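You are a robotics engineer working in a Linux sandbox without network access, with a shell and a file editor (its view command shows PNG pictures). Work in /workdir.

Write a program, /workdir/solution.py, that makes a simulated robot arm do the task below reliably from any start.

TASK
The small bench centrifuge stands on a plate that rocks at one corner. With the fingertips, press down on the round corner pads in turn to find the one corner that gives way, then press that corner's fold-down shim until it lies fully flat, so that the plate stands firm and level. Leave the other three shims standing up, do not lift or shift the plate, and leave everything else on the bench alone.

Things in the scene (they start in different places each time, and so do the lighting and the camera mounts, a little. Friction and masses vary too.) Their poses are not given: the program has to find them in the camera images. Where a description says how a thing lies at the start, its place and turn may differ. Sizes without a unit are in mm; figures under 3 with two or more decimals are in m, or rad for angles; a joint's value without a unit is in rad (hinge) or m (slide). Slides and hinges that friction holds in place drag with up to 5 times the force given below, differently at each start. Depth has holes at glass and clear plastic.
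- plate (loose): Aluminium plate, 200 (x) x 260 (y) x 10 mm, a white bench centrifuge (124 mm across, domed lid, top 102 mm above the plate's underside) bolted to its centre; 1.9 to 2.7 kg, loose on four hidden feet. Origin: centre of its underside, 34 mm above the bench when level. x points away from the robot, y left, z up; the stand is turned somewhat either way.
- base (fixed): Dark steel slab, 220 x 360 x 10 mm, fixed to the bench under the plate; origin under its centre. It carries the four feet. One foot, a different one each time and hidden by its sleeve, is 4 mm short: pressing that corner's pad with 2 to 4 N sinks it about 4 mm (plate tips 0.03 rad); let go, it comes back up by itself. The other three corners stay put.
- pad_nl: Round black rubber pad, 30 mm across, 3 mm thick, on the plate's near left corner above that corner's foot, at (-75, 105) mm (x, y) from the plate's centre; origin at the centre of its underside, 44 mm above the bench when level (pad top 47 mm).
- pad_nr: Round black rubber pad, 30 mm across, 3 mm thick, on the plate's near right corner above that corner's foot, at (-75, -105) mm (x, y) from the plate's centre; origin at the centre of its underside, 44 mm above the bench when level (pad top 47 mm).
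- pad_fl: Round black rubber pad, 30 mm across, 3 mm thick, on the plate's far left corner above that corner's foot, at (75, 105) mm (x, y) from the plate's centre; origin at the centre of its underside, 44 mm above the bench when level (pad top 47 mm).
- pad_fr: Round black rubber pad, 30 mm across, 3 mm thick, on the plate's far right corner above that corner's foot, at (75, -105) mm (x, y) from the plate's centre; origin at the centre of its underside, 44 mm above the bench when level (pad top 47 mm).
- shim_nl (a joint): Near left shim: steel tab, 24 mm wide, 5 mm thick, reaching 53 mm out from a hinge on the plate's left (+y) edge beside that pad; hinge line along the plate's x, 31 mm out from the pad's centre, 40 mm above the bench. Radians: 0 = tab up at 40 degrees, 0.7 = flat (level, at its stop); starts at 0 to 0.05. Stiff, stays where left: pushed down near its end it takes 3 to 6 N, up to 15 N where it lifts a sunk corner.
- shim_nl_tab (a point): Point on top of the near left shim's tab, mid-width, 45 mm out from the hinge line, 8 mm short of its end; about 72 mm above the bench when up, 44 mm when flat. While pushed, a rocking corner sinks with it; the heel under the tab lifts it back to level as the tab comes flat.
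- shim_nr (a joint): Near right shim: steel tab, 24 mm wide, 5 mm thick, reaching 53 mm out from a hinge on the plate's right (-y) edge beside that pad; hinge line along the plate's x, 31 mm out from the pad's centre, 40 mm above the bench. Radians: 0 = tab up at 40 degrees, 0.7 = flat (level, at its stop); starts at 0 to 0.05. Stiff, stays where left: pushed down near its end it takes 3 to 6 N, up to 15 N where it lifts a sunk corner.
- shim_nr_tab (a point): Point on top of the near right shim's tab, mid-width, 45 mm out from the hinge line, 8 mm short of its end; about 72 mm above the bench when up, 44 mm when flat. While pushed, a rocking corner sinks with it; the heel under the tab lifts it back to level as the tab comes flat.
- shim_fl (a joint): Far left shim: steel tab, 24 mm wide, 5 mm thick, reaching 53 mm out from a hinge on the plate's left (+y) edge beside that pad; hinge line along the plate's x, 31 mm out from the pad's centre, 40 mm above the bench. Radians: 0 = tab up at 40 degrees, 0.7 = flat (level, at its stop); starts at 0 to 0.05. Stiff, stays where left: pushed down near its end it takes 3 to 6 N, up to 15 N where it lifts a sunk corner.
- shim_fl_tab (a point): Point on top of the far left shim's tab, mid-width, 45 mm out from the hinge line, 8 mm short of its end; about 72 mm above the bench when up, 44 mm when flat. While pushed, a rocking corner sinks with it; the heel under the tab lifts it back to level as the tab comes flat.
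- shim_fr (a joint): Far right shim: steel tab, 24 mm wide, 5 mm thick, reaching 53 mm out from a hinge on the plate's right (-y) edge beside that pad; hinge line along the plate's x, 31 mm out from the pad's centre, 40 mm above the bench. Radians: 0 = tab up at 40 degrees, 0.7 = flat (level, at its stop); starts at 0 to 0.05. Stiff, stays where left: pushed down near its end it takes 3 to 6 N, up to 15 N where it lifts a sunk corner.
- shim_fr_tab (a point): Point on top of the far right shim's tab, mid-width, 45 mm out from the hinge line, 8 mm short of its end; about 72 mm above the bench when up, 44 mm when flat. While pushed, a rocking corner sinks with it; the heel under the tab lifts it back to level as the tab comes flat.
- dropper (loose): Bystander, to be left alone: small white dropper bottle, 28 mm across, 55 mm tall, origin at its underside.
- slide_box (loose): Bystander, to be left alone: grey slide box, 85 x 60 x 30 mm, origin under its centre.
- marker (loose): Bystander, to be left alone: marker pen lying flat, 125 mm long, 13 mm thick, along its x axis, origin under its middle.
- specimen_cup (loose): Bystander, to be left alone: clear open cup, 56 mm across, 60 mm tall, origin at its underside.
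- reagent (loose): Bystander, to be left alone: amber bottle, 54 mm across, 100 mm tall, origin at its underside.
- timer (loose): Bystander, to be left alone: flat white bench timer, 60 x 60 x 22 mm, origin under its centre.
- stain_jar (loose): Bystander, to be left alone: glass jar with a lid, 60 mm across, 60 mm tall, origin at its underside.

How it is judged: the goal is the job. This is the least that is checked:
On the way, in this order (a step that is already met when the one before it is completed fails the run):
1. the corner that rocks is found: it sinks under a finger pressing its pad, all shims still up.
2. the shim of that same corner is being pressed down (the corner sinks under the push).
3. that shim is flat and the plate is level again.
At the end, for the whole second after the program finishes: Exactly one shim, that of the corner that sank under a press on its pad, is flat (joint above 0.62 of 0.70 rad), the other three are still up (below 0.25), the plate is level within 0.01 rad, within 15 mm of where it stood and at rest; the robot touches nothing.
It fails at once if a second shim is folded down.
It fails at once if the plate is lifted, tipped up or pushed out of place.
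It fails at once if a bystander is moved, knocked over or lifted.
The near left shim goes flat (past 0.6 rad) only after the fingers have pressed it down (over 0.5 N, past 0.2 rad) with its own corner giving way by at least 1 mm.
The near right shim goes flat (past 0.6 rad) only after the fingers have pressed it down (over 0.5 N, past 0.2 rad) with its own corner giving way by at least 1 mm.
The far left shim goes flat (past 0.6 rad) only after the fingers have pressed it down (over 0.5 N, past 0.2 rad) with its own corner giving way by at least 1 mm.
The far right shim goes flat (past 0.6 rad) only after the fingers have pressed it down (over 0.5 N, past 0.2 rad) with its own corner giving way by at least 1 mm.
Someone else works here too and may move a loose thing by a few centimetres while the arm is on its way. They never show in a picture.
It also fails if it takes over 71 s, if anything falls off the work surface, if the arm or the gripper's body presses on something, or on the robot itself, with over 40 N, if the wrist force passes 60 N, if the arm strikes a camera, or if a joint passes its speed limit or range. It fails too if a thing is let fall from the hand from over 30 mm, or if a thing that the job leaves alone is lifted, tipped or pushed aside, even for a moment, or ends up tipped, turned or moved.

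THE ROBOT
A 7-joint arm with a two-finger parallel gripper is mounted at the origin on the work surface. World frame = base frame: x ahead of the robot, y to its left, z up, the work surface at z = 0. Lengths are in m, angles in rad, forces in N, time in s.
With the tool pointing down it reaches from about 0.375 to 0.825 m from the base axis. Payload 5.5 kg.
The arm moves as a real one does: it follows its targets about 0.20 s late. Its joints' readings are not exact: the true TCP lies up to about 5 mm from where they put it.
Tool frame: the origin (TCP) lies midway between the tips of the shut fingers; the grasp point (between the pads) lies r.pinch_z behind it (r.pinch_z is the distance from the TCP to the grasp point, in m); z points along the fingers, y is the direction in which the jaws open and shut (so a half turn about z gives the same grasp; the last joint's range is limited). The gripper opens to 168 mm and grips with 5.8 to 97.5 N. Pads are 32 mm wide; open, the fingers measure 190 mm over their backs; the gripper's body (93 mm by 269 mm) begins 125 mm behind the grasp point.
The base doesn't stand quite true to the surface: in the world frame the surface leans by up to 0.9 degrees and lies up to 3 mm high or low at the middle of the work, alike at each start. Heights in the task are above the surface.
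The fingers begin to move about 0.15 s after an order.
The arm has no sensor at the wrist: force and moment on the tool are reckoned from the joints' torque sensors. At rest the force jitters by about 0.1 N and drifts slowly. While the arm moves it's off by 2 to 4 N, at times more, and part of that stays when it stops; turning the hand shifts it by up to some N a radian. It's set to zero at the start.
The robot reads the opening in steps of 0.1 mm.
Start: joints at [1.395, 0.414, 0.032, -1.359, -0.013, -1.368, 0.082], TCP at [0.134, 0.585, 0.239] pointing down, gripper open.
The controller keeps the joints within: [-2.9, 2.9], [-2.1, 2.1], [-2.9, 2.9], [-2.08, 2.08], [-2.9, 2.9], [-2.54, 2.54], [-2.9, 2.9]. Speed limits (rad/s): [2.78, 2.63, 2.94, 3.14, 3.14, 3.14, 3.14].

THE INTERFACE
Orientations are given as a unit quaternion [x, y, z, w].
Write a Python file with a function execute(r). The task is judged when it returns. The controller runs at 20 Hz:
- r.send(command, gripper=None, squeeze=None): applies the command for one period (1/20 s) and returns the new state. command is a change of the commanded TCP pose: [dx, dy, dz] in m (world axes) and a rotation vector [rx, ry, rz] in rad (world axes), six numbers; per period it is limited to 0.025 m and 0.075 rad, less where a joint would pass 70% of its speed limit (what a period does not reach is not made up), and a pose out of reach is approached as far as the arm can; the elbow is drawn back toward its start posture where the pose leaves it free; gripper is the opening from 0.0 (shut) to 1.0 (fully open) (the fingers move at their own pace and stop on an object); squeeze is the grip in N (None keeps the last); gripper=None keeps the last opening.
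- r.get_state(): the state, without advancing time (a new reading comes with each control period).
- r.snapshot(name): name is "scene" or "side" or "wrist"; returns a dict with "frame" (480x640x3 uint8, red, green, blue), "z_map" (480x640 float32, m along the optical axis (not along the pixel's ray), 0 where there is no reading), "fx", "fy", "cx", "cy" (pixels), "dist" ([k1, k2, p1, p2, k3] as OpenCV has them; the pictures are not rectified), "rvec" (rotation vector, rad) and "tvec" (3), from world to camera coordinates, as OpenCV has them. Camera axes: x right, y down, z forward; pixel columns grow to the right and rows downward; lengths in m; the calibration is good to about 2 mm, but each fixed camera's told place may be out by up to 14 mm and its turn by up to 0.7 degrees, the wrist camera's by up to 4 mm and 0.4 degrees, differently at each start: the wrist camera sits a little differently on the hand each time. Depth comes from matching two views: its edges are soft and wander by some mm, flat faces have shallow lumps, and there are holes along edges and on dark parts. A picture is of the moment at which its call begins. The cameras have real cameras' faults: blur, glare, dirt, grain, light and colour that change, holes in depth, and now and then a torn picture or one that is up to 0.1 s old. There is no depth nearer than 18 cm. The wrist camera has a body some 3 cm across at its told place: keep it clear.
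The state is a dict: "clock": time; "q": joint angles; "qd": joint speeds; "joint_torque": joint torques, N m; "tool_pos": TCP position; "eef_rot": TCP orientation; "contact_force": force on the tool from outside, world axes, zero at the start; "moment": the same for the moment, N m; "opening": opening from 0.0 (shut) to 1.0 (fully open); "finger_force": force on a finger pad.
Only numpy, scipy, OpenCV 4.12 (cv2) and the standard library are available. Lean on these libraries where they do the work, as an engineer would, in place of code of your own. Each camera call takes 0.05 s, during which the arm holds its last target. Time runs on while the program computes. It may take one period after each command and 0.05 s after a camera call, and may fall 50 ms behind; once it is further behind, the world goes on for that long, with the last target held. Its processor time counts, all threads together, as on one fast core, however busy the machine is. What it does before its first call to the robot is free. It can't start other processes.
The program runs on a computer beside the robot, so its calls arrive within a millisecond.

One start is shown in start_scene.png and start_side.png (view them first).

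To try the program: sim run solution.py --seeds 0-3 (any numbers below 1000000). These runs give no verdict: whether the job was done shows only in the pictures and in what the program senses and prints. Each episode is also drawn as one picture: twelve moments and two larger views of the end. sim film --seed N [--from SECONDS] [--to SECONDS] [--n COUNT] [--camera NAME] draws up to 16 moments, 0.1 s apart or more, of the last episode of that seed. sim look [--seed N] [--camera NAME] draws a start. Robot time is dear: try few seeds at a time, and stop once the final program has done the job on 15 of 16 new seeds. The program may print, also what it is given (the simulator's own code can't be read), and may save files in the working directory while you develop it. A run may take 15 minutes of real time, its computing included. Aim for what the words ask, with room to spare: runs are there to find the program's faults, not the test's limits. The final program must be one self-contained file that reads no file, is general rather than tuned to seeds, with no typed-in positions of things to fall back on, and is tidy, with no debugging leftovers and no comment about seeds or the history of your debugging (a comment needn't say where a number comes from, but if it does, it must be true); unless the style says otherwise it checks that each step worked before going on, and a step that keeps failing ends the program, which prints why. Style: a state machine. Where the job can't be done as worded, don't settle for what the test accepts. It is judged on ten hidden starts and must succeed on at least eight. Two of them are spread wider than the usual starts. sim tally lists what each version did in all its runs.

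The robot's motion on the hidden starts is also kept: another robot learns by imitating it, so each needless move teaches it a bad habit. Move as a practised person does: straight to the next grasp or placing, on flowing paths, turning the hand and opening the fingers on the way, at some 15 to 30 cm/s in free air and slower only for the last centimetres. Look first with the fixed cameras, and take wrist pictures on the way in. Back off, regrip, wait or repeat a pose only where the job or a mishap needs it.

View /workdir/start_scene.png

View /workdir/start_side.png

```bash
cd /workdir; ls -la; sim --help; sim run --help; sim look --help; nproc; python3 -c "import cv2,scipy,matplotlib;print(cv2.__version__)"
```

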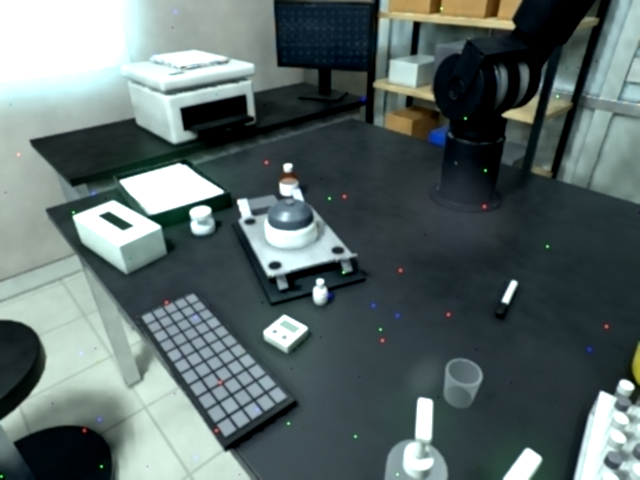

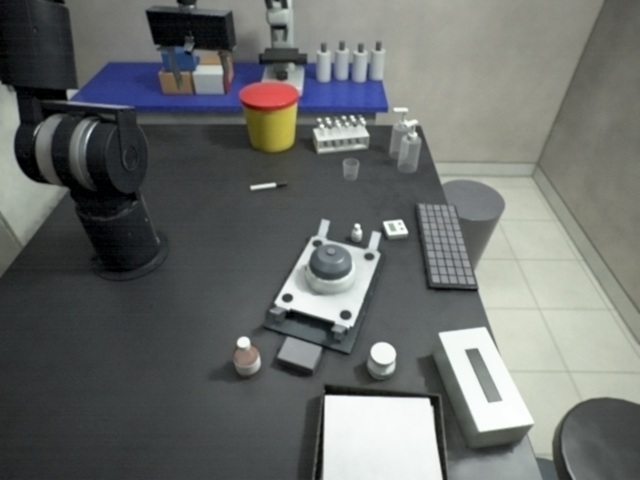

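```text
total 708
drwxr-xr-x  3 agent agent   4096 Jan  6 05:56 .
drwxr-xr-x 23 root  root    4096 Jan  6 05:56 ..
drwxr-xr-x  2 agent agent   4096 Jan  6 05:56 pics
-rw-r--r--  1 agent agent 365572 Jan  1  1970 start_scene.png
-rw-r--r--  1 agent agent 341903 Jan  1  1970 start_side.png
usage: sim [-h] {run,look,film,tally} ...

positional arguments:
  {run,look,film,tally}

options:
  -h, --help            show this help message and exit
usage: sim run [-h] [--seeds SEEDS] [--film] program

positional arguments:
  program

options:
  -h, --help     show this help message and exit
  --seeds SEEDS
  --film
usage: sim look [-h] [--seed SEED] [--camera CAMERA]

options:
  -h, --help       show this help message and exit
  --seed SEED
  --camera CAMERA
4
Traceback (most recent call last):
  File "<string>", line 1, in <module>
    import cv2,scipy,matplotlib;print(cv2.__version__)
    ^^^^^^^^^^^^^^^^^^^^^^^^^^^
ModuleNotFoundError: No module named 'matplotlib'
```

```bash
cd /workdir; mkdir -p data; cat > cap.py <<'E'
import pickle, os, numpy as np
def execute(r):
    s=r.get_state()
    d={'state':s,'pinch':r.pinch_z}
    for n in ('scene','side','wrist'):
        d[n]=r.snapshot(n)
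    d['scene2']=r.snapshot('scene'); d['side2']=r.snapshot('side')
    k=len([f for f in os.listdir('data') if f.startswith('cap')])
    pickle.dump(d,open(f'data/cap{k}.pkl','wb'))
    print(k,s,r.pinch_z,[a for a in dir(r) if not a.startswith('_')])
    for n in ('scene','side','wrist'):
        print(n,{a:b for a,b in d[n].items() if a not in('frame','z_map')})
E
sim run cap.py --seeds 0-5; ls data pics
```

```text
seed 0: ran (1.55 s)
  peaks (forces smoothed over 0.04 s; joint_speed as a share of its limit): {'wrist_N': 0.09, 'joint_speed': 0.0}
  printed:
    1 {'clock': 0.0, 'q': array([ 1.39450274,  0.4145567 ,  0.03215526, -1.35975011, -0.0131235 ,
           -1.36840629,  0.0815042 ]), 'qd': array([-0.00293612, -0.00128603, -0.00262424, -0.00013405,  0.00142161,
            0.00484642,  0.00025864]), 'joint_torque': array([-5.44740763e-01, -8.87543624e+01, -3.70417495e+00,  3.53929600e+01,
           -1.77905190e+00,  6.25098480e-03,  1.08777191e-02]), 'tool_pos': array([0.13420873, 0.58453726, 0.23800826]), 'eef_rot': array([ 7.82241246e-01,  6.22975459e-01, -3.65650939e-04,  2.77179384e-04]), 'contact_force': array([0., 0., 0.]), 'moment': array([-0.00362637, -0.00234567, -0.00545464]), 'finger_force': 0.0, 'opening': 1.0001550572519085} 0.0115 ['Unreachable', 'get_state', 'pinch_z', 'send', 'snapshot']
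    scene {'fx': 439.7733333333333, 'fy': 439.7733333333333, 'cx': 319.5, 'cy': 239.5, 'dist': array([-0.05,  0.06,  0.  ,  0.  ,  0.  ]), 'rvec': array([ 0.88084417,  2.30919797, -1.26866511]), 'tvec': array([ 0.40829908, -0.11818456,  1.33037432])}
    side {'fx': 426.4266666666666, 'fy': 426.4266666666666, 'cx': 319.5, 'cy': 239.5, 'dist': array([-0.05,  0.06,  0.  ,  0.  ,  0.  ]), 'rvec': array([ 2.33179302, -0.00240513, -0.00743044]), 'tvec': array([-0.54567724,  0.0268    ,  1.21376453])}
    wrist {'fx': 430.72, 'fy': 431.66666666666663, 'cx': 319.5, 'cy': 239.5, 'dist': array([-0.06022,  0.06   ,  0.     ,  0.     ,  0.     ]), 'rvec': array([-2.9072516 ,  0.33100958,  0.03631277]), 'tvec': array([-0.00290668,  0.5560163 ,  0.60855762])}
seed 1: ran (1.55 s)
  peaks (forces smoothed over 0.04 s; joint_speed as a share of its limit): {'wrist_N': 0.09, 'joint_speed': 0.0}
  printed:
    3 {'clock': 0.0, 'q': array([ 1.39450543,  0.41455917,  0.03215151, -1.35975279, -0.01312274,
           -1.36839917,  0.08149888]), 'qd': array([-0.00250109, -0.0001812 ,  0.00305163,  0.00243959,  0.00179505,
            0.00258826,  0.00111095]), 'joint_torque': array([-5.43145353e-01, -8.87424910e+01, -3.69846796e+00,  3.54070915e+01,
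           -1.76847704e+00,  1.08104210e-02,  1.06918454e-02]), 'tool_pos': array([0.13420912, 0.58453834, 0.23800584]), 'eef_rot': array([ 7.82239858e-01,  6.22977203e-01, -3.64716492e-04,  2.76766603e-04]), 'contact_force': array([0., 0., 0.]), 'moment': array([ 0.0053827 , -0.01231536,  0.00364363]), 'finger_force': 0.0, 'opening': 1.0001550572519085} 0.0115 ['Unreachable', 'get_state', 'pinch_z', 'send', 'snapshot']
    scene {'fx': 439.7733333333333, 'fy': 439.7733333333333, 'cx': 319.5, 'cy': 239.5, 'dist': array([-0.05,  0.06,  0.  ,  0.  ,  0.  ]), 'rvec': array([ 0.90489355,  2.28265354, -1.27866312]), 'tvec': array([ 0.40326264, -0.14054974,  1.30594314])}
    side {'fx': 426.4266666666666, 'fy': 426.4266666666666, 'cx': 319.5, 'cy': 239.5, 'dist': array([-0.05,  0.06,  0.  ,  0.  ,  0.  ]), 'rvec': array([ 2.34761749, -0.04665636, -0.02198585]), 'tvec': array([-0.54767955,  0.04762626,  1.21347252])}
    wrist {'fx': 430.72, 'fy': 431.66666666666663, 'cx': 319.5, 'cy': 239.5, 'dist': array([-0.06022,  0.06   ,  0.     ,  0.     ,  0.     ]), 'rvec': array([-2.9072516 ,  0.33100958,  0.03631277]), 'tvec': array([-0.00290206,  0.55601621,  0.60855985])}
seed 2: ran (1.55 s)
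  peaks (forces smoothed over 0.04 s; joint_speed as a share of its limit): {'wrist_N': 0.09, 'joint_speed': 0.0}
  printed:
    2 {'clock': 0.0, 'q': array([ 1.39450905,  0.41455926,  0.03215324, -1.35975036, -0.01312567,
           -1.36839701,  0.08150067]), 'qd': array([ 0.00189335,  0.00100577,  0.00162242, -0.0023029 ,  0.0014278 ,
            0.00107029,  0.00019134]), 'joint_torque': array([-5.44954927e-01, -8.87533876e+01, -3.71621065e+00,  3.53928305e+01,
           -1.77579962e+00,  7.05667751e-03, -1.96304000e-03]), 'tool_pos': array([0.13420764, 0.58454126, 0.23800685]), 'eef_rot': array([ 7.82238621e-01,  6.22978758e-01, -3.62323720e-04,  2.76013906e-04]), 'contact_force': array([0., 0., 0.]), 'moment': array([ 0.00135561,  0.00707232, -0.00385185]), 'finger_force': 0.0, 'opening': 1.0001550572519085} 0.0115 ['Unreachable', 'get_state', 'pinch_z', 'send', 'snapshot']
    scene {'fx': 439.7733333333333, 'fy': 439.7733333333333, 'cx': 319.5, 'cy': 239.5, 'dist': array([-0.05,  0.06,  0.  ,  0.  ,  0.  ]), 'rvec': array([ 0.90721837,  2.30511392, -1.30377231]), 'tvec': array([ 0.4273537 , -0.14373902,  1.3315953 ])}
    side {'fx': 426.4266666666666, 'fy': 426.4266666666666, 'cx': 319.5, 'cy': 239.5, 'dist': array([-0.05,  0.06,  0.  ,  0.  ,  0.  ]), 'rvec': array([ 2.36943809, -0.01250219,  0.01700534]), 'tvec': array([-0.56934813,  0.02416348,  1.21410616])}
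    wrist {'fx': 430.72, 'fy': 431.66666666666663, 'cx': 319.5, 'cy': 239.5, 'dist': array([-0.06022,  0.06   ,  0.     ,  0.     ,  0.     ]), 'rvec': array([-2.9072516 ,  0.33100958,  0.03631277]), 'tvec': array([-0.0029061 ,  0.5560089 ,  0.60856519])}
seed 3: ran (1.55 s)
  peaks (forces smoothed over 0.04 s; joint_speed as a share of its limit): {'wrist_N': 0.09, 'joint_speed': 0.0}
  printed:
    0 {'clock': 0.0, 'q': array([ 1.39450644,  0.41455878,  0.03215055, -1.35975067, -0.01311911,
           -1.36840059,  0.08150152]), 'qd': array([ 3.40456307e-04,  1.59291633e-03, -7.47512442e-04, -1.61023015e-03,
           -1.35135733e-05, -1.48003868e-03, -1.96614263e-04]), 'joint_torque': array([-5.32902396e-01, -8.87483181e+01, -3.71001274e+00,  3.53819890e+01,
           -1.77610825e+00,  1.39471162e-02,  1.31694502e-02]), 'tool_pos': array([0.13420758, 0.58453897, 0.23800678]), 'eef_rot': array([ 7.82240875e-01,  6.22975926e-01, -3.65397901e-04,  2.75249567e-04]), 'contact_force': array([0., 0., 0.]), 'moment': array([-0.00358242, -0.00498021, -0.00761561]), 'finger_force': 0.0, 'opening': 1.0001550572519085} 0.0115 ['Unreachable', 'get_state', 'pinch_z', 'send', 'snapshot']
    scene {'fx': 439.7733333333333, 'fy': 439.7733333333333, 'cx': 319.5, 'cy': 239.5, 'dist': array([-0.05,  0.06,  0.  ,  0.  ,  0.  ]), 'rvec': array([ 0.90257377,  2.30298329, -1.29581491]), 'tvec': array([ 0.43134611, -0.13681003,  1.3272268 ])}
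    side {'fx': 426.4266666666666, 'fy': 426.4266666666666, 'cx': 319.5, 'cy': 239.5, 'dist': array([-0.05,  0.06,  0.  ,  0.  ,  0.  ]), 'rvec': array([ 2.35274267, -0.01214551,  0.00911888]), 'tvec': array([-0.54285934,  0.02778723,  1.18668712])}
    wrist {'fx': 430.72, 'fy': 431.66666666666663, 'cx': 319.5, 'cy': 239.5, 'dist': array([-0.06022,  0.06   ,  0.     ,  0.     ,  0.     ]), 'rvec': array([-2.9072516 ,  0.33100958,  0.03631277]), 'tvec': array([-0.00290713,  0.55601551,  0.60855819])}
seed 4: ran (1.55 s)
  peaks (forces smoothed over 0.04 s; joint_speed as a share of its limit): {'wrist_N': 0.09, 'joint_speed': 0.0}
  printed:
    4 {'clock': 0.0, 'q': array([ 1.39450607,  0.41455929,  0.03215248, -1.35974851, -0.01312217,
           -1.36840077,  0.08149568]), 'qd': array([-0.00082131, -0.00137504, -0.0015262 ,  0.00056757,  0.00112748,
           -0.00026585, -0.00020433]), 'joint_torque': array([-5.40694681e-01, -8.87629951e+01, -3.71435092e+00,  3.53950076e+01,
           -1.78150868e+00,  2.26850891e-02, -4.83887689e-03]), 'tool_pos': array([0.13420821, 0.58454018, 0.23800743]), 'eef_rot': array([ 7.82238439e-01,  6.22978985e-01, -3.64096452e-04,  2.75543415e-04]), 'contact_force': array([0., 0., 0.]), 'moment': array([ 0.01414536, -0.01015978,  0.01519049]), 'finger_force': 0.0, 'opening': 1.0001550572519085} 0.0115 ['Unreachable', 'get_state', 'pinch_z', 'send', 'snapshot']
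    scene {'fx': 439.7733333333333, 'fy': 439.7733333333333, 'cx': 319.5, 'cy': 239.5, 'dist': array([-0.05,  0.06,  0.  ,  0.  ,  0.  ]), 'rvec': array([ 0.91144019,  2.26913972, -1.30573102]), 'tvec': array([ 0.38670351, -0.11234696,  1.3535091 ])}
    side {'fx': 426.4266666666666, 'fy': 426.4266666666666, 'cx': 319.5, 'cy': 239.5, 'dist': array([-0.05,  0.06,  0.  ,  0.  ,  0.  ]), 'rvec': array([ 2.33896228,  0.05132316, -0.03563011]), 'tvec': array([-0.5149365 ,  0.01139709,  1.26648246])}
    wrist {'fx': 430.72, 'fy': 431.66666666666663, 'cx': 319.5, 'cy': 239.5, 'dist': array([-0.06022,  0.06   ,  0.     ,  0.     ,  0.     ]), 'rvec': array([-2.9072516 ,  0.33100958,  0.03631277]), 'tvec': array([-0.00289843,  0.55601789,  0.60855991])}
seed 5: ran (1.55 s)
  peaks (forces smoothed over 0.04 s; joint_speed as a share of its limit): {'wrist_N': 0.09, 'joint_speed': 0.0}
  printed:
    5 {'clock': 0.0, 'q': array([ 1.39450665,  0.41455643,  0.03215178, -1.35975477, -0.01312166,
           -1.36840416,  0.08149486]), 'qd': array([-0.00142034, -0.00269105,  0.00074424, -0.00018043,  0.00129781,
           -0.00342203, -0.00192917]), 'joint_torque': array([-5.35743164e-01, -8.87658785e+01, -3.70347063e+00,  3.53765247e+01,
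           -1.78365090e+00,  4.10844305e-03,  1.57222440e-02]), 'tool_pos': array([0.13420736, 0.58453565, 0.23800661]), 'eef_rot': array([ 7.82238210e-01,  6.22979271e-01, -3.66625428e-04,  2.77819416e-04]), 'contact_force': array([0., 0., 0.]), 'moment': array([-0.00119544,  0.00319983,  0.00512936]), 'finger_force': 0.0, 'opening': 1.0001550572519085} 0.0115 ['Unreachable', 'get_state', 'pinch_z', 'send', 'snapshot']
    scene {'fx': 439.7733333333333, 'fy': 439.7733333333333, 'cx': 319.5, 'cy': 239.5, 'dist': array([-0.05,  0.06,  0.  ,  0.  ,  0.  ]), 'rvec': array([ 0.83944895,  2.30762354, -1.29926096]), 'tvec': array([ 0.44914442, -0.09397719,  1.31644443])}
    side {'fx': 426.4266666666666, 'fy': 426.4266666666666, 'cx': 319.5, 'cy': 239.5, 'dist': array([-0.05,  0.06,  0.  ,  0.  ,  0.  ]), 'rvec': array([ 2.33154315, -0.04571422, -0.01277817]), 'tvec': array([-0.53381608,  0.06916911,  1.21916611])}
    wrist {'fx': 430.72, 'fy': 431.66666666666663, 'cx': 319.5, 'cy': 239.5, 'dist': array([-0.06022,  0.06   ,  0.     ,  0.     ,  0.     ]), 'rvec': array([-2.9072516 ,  0.33100958,  0.03631277]), 'tvec': array([-0.00290948,  0.55600912,  0.60856341])}
6 run
data:
cap0.pkl
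cap1.pkl
cap2.pkl
cap3.pkl
cap4.pkl
cap5.pkl

pics:
```

```bash
cd /workdir; cat > v1.py <<'E'
import pickle,numpy as np,cv2
def cloud(s):
    K=np.array([[s['fx'],0,s['cx']],[0,s['fy'],s['cy']],[0,0,1]])
    u,v=np.meshgrid(np.arange(640),np.arange(480))
    n=cv2.undistortPoints(np.stack([u,v],-1).reshape(-1,1,2).astype('f4'),K,s['dist']).reshape(480,640,2)
    P=np.dstack([n,np.ones((480,640))])*s['z_map'][...,None]
    R=cv2.Rodrigues(s['rvec'])[0]
    return (P-s['tvec'])@R
def ortho(s,z,x0=.3,x1=.9,y0=-.35,y1=.35,res=.00125):
    K=np.array([[s['fx'],0,s['cx']],[0,s['fy'],s['cy']],[0,0,1]])
    X,Y=np.meshgrid(np.arange(x0,x1,res),np.arange(y1,y0,-res))
    p=cv2.projectPoints(np.dstack([X,Y,X*0+z]).reshape(-1,3),s['rvec'],s['tvec'],K,s['dist'])[0].reshape(*X.shape,2).astype('f4')
    C=cloud(s); h=np.where(s['z_map']>0,C[...,2],-1).astype('f4')
    H=cv2.remap(h,p[...,0],p[...,1],cv2.INTER_NEAREST)
    Hc=cv2.applyColorMap(np.clip((H+.02)/.12*255,0,255).astype('u1'),cv2.COLORMAP_TURBO);Hc[H<-.5]=0
    return cv2.remap(s['frame'][...,::-1],p[...,0],p[...,1],cv2.INTER_LINEAR),Hc
if __name__=='__main__':
  for g in (0,1):
    rows=[]
    for k in range(g*3,g*3+3):
        d=pickle.load(open(f'data/cap{k}.pkl','rb'))
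        rows.append(np.hstack([*ortho(d['scene'],.045),*ortho(d['side'],.045)]))
    cv2.imwrite(f'o{g}.png',np.vstack(rows))
  cv2.imwrite('w.png',d['wrist']['frame'][...,::-1])
  from scipy.spatial.transform import Rotation as Ro
  for n in ('scene','side','wrist'):
    s=d[n];R=cv2.Rodrigues(s['rvec'])[0];print(n,-R.T@s['tvec'])
  Rt=Ro.from_quat(d['state']['eef_rot']).as_matrix()
  print(Rt);print(Rt.T@(-R.T@s['tvec']-d['state']['tool_pos']),'\n',Rt.T@R.T)
E
python3 v1.py
```

View /workdir/o0.png

View /workdir/o1.png

View /workdir/w.png

```text
scene [1.11916037 0.59280218 0.58279842]
side [ 0.52999106 -0.85059276  0.87847107]
wrist [0.15442989 0.65594949 0.47474804]
[[ 2.23793388e-01  9.74636582e-01 -2.27425361e-04]
 [ 9.74636175e-01 -2.23793502e-01 -8.91442009e-04]
 [-9.19728311e-04 -2.21581574e-05 -9.99999577e-01]]
[ 0.07391044  0.00372242 -0.23680959] 
 [[-1.05359188e-03 -9.76797861e-01 -2.14160756e-01]
 [ 9.99999429e-01 -9.90285615e-04 -4.02886152e-04]
 [ 1.81458015e-04 -2.14161058e-01  9.76798346e-01]]
```

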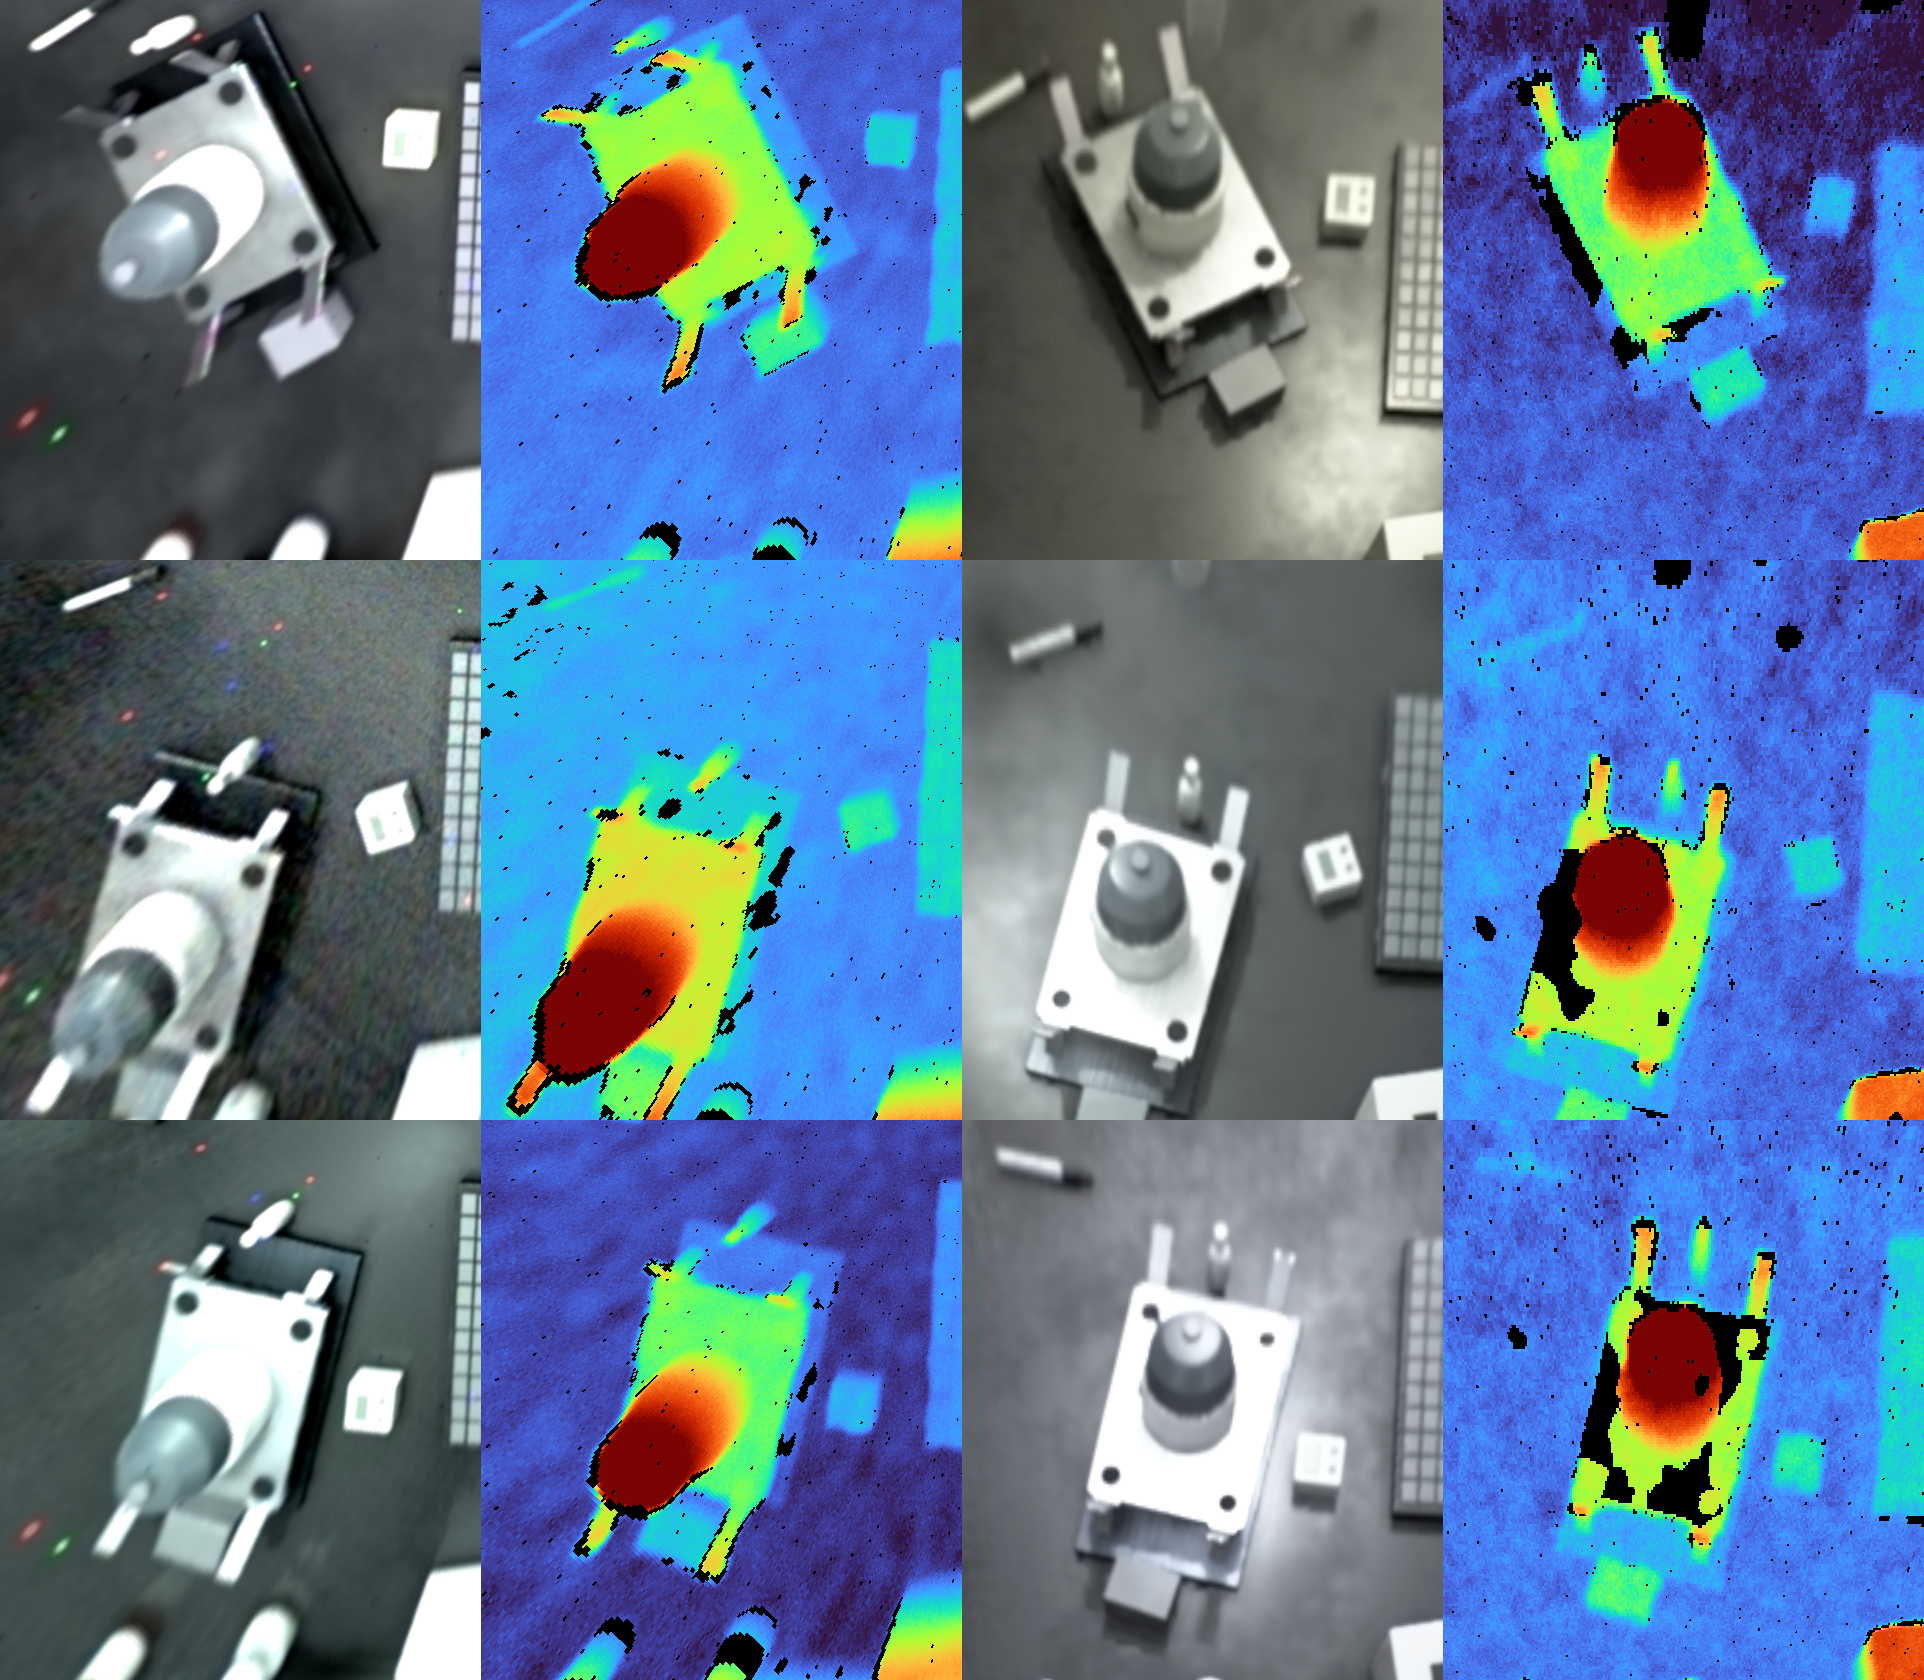

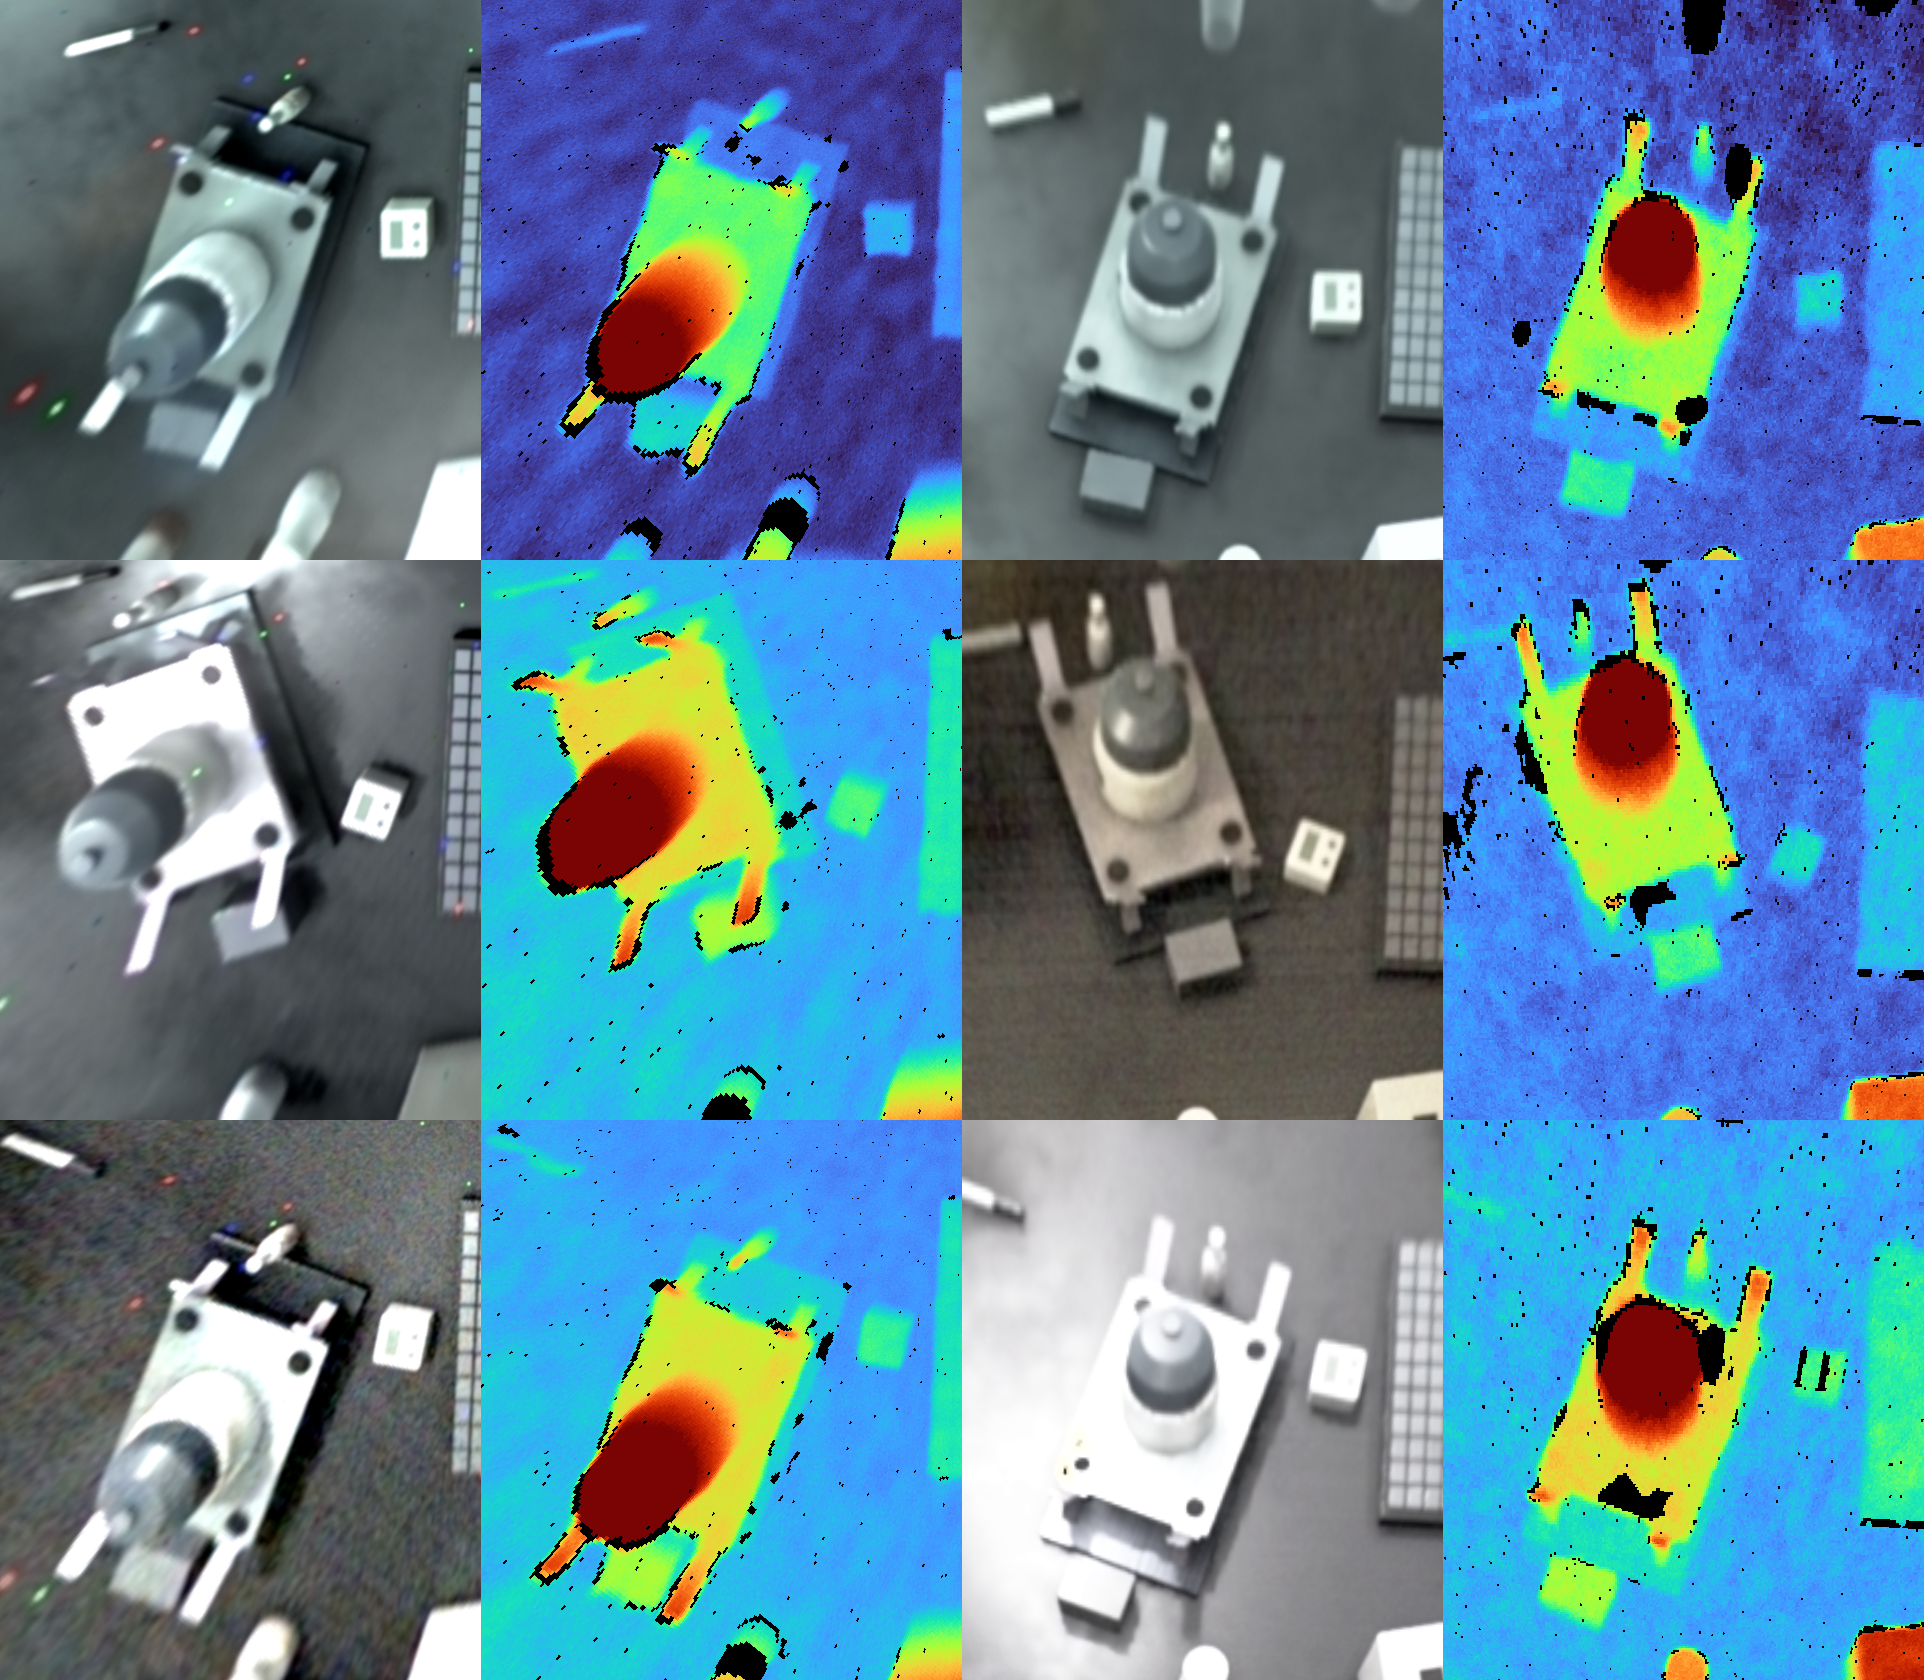

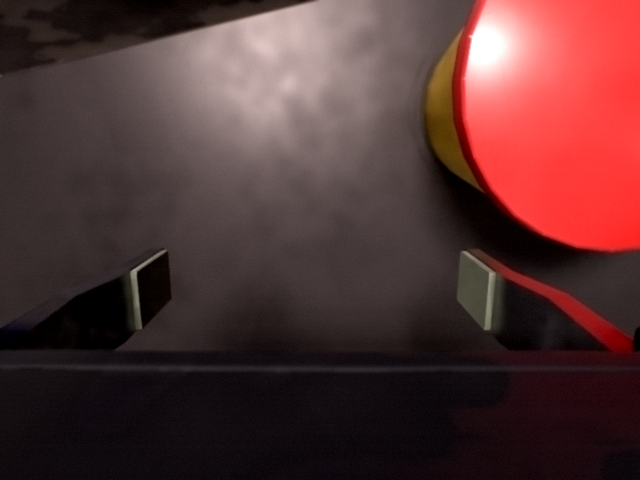

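```bash
cd /workdir; cat > per.py <<'E'
import cv2
import numpy as np
from scipy.spatial.transform import Rotation

cv2.setNumThreads(1)

# Geometry from the task description (m, rad); heights are above the bench.
PLATE_SIZE = np.array([0.200, 0.260])
PLATE_TOP = 0.044
PAD_TOP = 0.047
PAD_RADIUS = 0.015
DOME_RADIUS = 0.062
DOME_TOP = 0.136
PADS = {"near left": np.array([-0.075, 0.105]), "far left": np.array([0.075, 0.105]),
        "far right": np.array([0.075, -0.105]), "near right": np.array([-0.075, -0.105])}
PAD_XY = np.array(list(PADS.values()))
REACH = (0.375, 0.825)


def turn(angle):
    c, s = np.cos(angle), np.sin(angle)
    return np.array([[c, -s], [s, c]])


class Plate:
    """Pose of the plate: centre, yaw and the world height of its pad tops."""

    def __init__(self, xy, yaw, pad_z):
        self.xy, self.yaw, self.pad_z = np.array(xy, float), float(yaw), float(pad_z)

    def point(self, local_xy, above_pads=0.0):
        return np.append(self.xy + turn(self.yaw) @ local_xy, self.pad_z + above_pads)

    def pads(self):
        return np.array([self.point(p) for p in PAD_XY])

    def gap(self, other):
        """Largest sideways distance between a pad of this pose and the same pad of another."""
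        return np.linalg.norm((self.pads() - other.pads())[:, :2], axis=1).max()


class View:
    """One picture with its camera model."""

    def __init__(self, shot):
        self.grey = cv2.cvtColor(shot["frame"], cv2.COLOR_RGB2GRAY)
        self.depth = shot["z_map"]
        self.K = np.array([[shot["fx"], 0, shot["cx"]], [0, shot["fy"], shot["cy"]], [0, 0, 1.0]])
        self.dist = np.asarray(shot["dist"], float)
        self.R = cv2.Rodrigues(np.asarray(shot["rvec"], float))[0]
        self.t = np.asarray(shot["tvec"], float).ravel()
        self.eye = -self.R.T @ self.t

    def cloud(self, stride):
        """World points of every stride-th pixel that has depth."""
        v, u = np.nonzero(self.depth[::stride, ::stride] > 0)
        u, v = u * stride, v * stride
        if len(u) == 0:
            return np.empty((0, 3))
        rays = cv2.undistortPoints(np.stack([u, v], 1)[:, None].astype(np.float32), self.K, self.dist)[:, 0]
        return (np.column_stack([rays, np.ones(len(u))]) * self.depth[v, u, None] - self.t) @ self.R

    def top_down(self, plate, cell, half):
        """The picture resampled on the plane of the pads: columns along the plate's x, rows along its y."""
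        axes = np.vstack([turn(plate.yaw) * cell, [0, 0]])
        corner = plate.point(-cell * np.array(half))
        to_camera = np.column_stack([self.R @ axes, self.R @ corner + self.t])
        size = (2 * half[0] + 1, 2 * half[1] + 1)
        u, v = cv2.initUndistortRectifyMap(self.K, self.dist, np.linalg.inv(to_camera), np.eye(3), size, cv2.CV_32FC1)
        return cv2.remap(self.grey, u, v, cv2.INTER_LINEAR)


def fit_bench(points):
    """Coefficients (a, b, c) of the bench surface z = a x + b y + c."""
    near = points[np.abs(points[:, 2]) < 0.04][::5]
    if len(near) < 100:
        return None
    design = np.column_stack([near[:, :2], np.ones(len(near))])
    plane = np.array([0.0, 0.0, np.median(near[:, 2])])
    for band in (0.015, 0.008, 0.005, 0.004):
        keep = np.abs(design @ plane - near[:, 2]) < band
        plane = np.linalg.lstsq(design[keep], near[keep, 2], rcond=None)[0]
    return plane


def find_stand(points):
    """Rough plate pose from depth: a rectangle at plate height with a dome in its middle."""
    cell, half = 0.008, 24
    points = points[(points[:, 0] > 0) & (np.hypot(points[:, 0], points[:, 1]) < REACH[1] + 0.1)]
    bench = fit_bench(points)
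    if bench is None:
        return None
    height = points[:, 2] - points[:, :2] @ bench[:2] - bench[2]
    origin = points[:, :2].min(0) - half * cell
    col, row = np.round((points[:, :2] - origin) / cell).astype(int).T

    def layer(low, high):
        grid = np.zeros((row.max() + half + 1, col.max() + half + 1), np.float32)
        inside = (height > low) & (height < high)
        grid[row[inside], col[inside]] = 1
        return grid

    deck = layer(PLATE_TOP - 0.009, PLATE_TOP + 0.009)
    flat = deck - layer(-0.02, 0.02)
    offsets = np.stack(np.meshgrid(*[np.arange(-half, half + 1) * cell] * 2), -1)
    radius = np.linalg.norm(offsets, axis=2)
    dome = (radius < DOME_RADIUS).astype(np.float32)
    dome_score = cv2.filter2D(layer(0.08, DOME_TOP + 0.012), -1, dome / dome.sum())
    ring = ((radius > DOME_RADIUS) & (radius < PLATE_SIZE[1] / 2)).astype(np.float32)
    both = dome_score * cv2.filter2D(deck, -1, ring / ring.sum())
    _, peak, _, (c0, r0) = cv2.minMaxLoc(both)
    if peak < 0.04:
        return None
    slack = 5
    window = cv2.getRectSubPix(flat, (2 * (half + slack) + 1,) * 2, (c0, r0))
    best = (-np.inf,)
    for yaw in np.radians(np.arange(-88, 89, 4)):
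        outside = (np.abs(offsets @ turn(yaw)) - PLATE_SIZE / 2).max(2)
        shape = ((outside < 0) & (radius > DOME_RADIUS)) - 0.5 * ((outside > 0) & (outside < 0.03))
        _, score, _, at = cv2.minMaxLoc(cv2.matchTemplate(window, shape.astype(np.float32), cv2.TM_CCORR))
        best = max(best, (score, yaw, at))
    xy = origin + (np.array([c0, r0]) + best[2] - slack) * cell
    return Plate(xy, best[1], xy @ bench[:2] + bench[2] + PAD_TOP)


def find_pads(view, guess, slack):
    """Plate pose from three or four pads seen within slack of where the guess has them, else None."""
    cell = 0.0015
    half = np.ceil((PAD_XY.max(0) + slack + 0.03) / cell).astype(int)
    image = view.top_down(guess, cell, half).astype(np.float32)
    span = np.arange(-14, 15) * cell
    radius = np.hypot(*np.meshgrid(span, span))
    disc = np.clip((PAD_RADIUS - radius) / (2 * cell) + 0.5, 0, 1).astype(np.float32)
    match = cv2.matchTemplate(image, -disc, cv2.TM_CCOEFF_NORMED, mask=None)
    peaks = (match == cv2.dilate(match, np.ones((11, 11)))) & (match > 0.6)
    spots = []
    for row, col in zip(*np.nonzero(peaks[1:-1, 1:-1])):
        m = match[row:row + 3, col:col + 3]
        shift = [(a - c) / (2 * (a - 2 * b + c) - 1e-9) for a, b, c in (m[1], m[:, 1])]
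        spots.append([*((np.array([col, row]) + 1 + shift + len(span) // 2 - half) * cell), m[1, 1]])
    return spots, image, match
E
cat > t1.py <<'E'
import pickle,time
from per import *
rows=[]
for k in range(6):
    d=pickle.load(open(f'data/cap{k}.pkl','rb')); row=[]
    for n in ('scene','side'):
        t=time.process_time();v=View(d[n]);P=v.cloud(2);t1=time.process_time();p=find_stand(P);t2=time.process_time()
        sp,im,m=find_pads(v,p,.04);t3=time.process_time()
        print(k,n,p.xy.round(3),round(np.degrees(p.yaw)),round(p.pad_z,3),np.round([t1-t,t2-t1,t3-t2],3),np.round(sp,3).tolist())
        row.append(im)
    rows.append(np.vstack(row))
cv2.imwrite('o.png',np.hstack(rows))
E
python3 t1.py
```

View /workdir/o.png

```text
0 scene [0.56  0.096] 24 0.042 [0.018 0.047 0.004] [[-0.065, -0.102, 0.868], [0.086, -0.095, 0.93], [-0.072, 0.108, 0.882], [0.078, 0.115, 0.939]]
0 side [0.568 0.103] 28 0.035 [0.014 0.051 0.003] [[0.069, -0.109, 0.895], [-0.08, -0.102, 0.931], [-0.075, 0.104, 0.928], [-0.035, 0.145, 0.666]]
1 scene [ 0.52  -0.117] -16 0.052 [0.015 0.054 0.003] [[0.045, -0.142, 0.687], [-0.006, -0.135, 0.665], [0.077, -0.101, 0.883], [0.07, -0.005, 0.641], [-0.075, 0.102, 0.925], [0.076, 0.106, 0.935]]
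1 side [ 0.52  -0.117] -16 0.046 [0.013 0.045 0.002] [[-0.07, -0.105, 0.722], [0.08, -0.104, 0.915], [-0.07, 0.102, 0.736], [0.079, 0.103, 0.924], [0.034, 0.151, 0.697]]
2 scene [ 0.56  -0.009] -16 0.035 [0.012 0.037 0.002] [[0.088, -0.094, 0.929], [-0.07, 0.105, 0.952], [0.08, 0.112, 0.935]]
2 side [0.584 0.008] -12 0.045 [0.01  0.038 0.002] [[0.075, -0.123, 0.661], [-0.075, -0.12, 0.769], [0.005, 0.141, 0.702]]
3 scene [ 0.56  -0.011] -20 0.034 [0.011 0.033 0.002] [[0.024, -0.144, 0.645], [0.083, -0.098, 0.903], [-0.074, 0.104, 0.933], [0.076, 0.109, 0.93]]
3 side [ 0.56  -0.015] -16 0.041 [0.012 0.042 0.003] [[0.072, -0.113, 0.954], [-0.077, -0.106, 0.952], [0.081, 0.093, 0.942], [-0.07, 0.103, 0.834]]
4 scene [0.528 0.08 ] 24 0.055 [0.013 0.044 0.003] [[0.08, -0.104, 0.955], [-0.12, -0.041, 0.737], [0.097, 0.104, 0.747], [-0.055, 0.117, 0.793]]
4 side [0.528 0.089] 20 0.046 [0.012 0.044 0.003] [[0.073, -0.113, 0.934], [-0.075, -0.11, 0.934], [0.078, 0.096, 0.677], [-0.073, 0.101, 0.924]]
5 scene [ 0.568 -0.021] -20 0.054 [0.013 0.044 0.003] [[0.047, -0.146, 0.618], [0.076, -0.1, 0.916], [0.081, 0.111, 0.949], [-0.068, 0.113, 0.933]]
5 side [0.56  0.003] -20 0.055 [0.012 0.043 0.003] [[0.078, -0.127, 0.754], [0.082, 0.082, 0.831], [0.016, 0.129, 0.671]]
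[ WARN:0@1.033] global loadsave.cpp:1063 imwrite_ Unsupported depth image for selected encoder is fallbacked to CV_8U.
```

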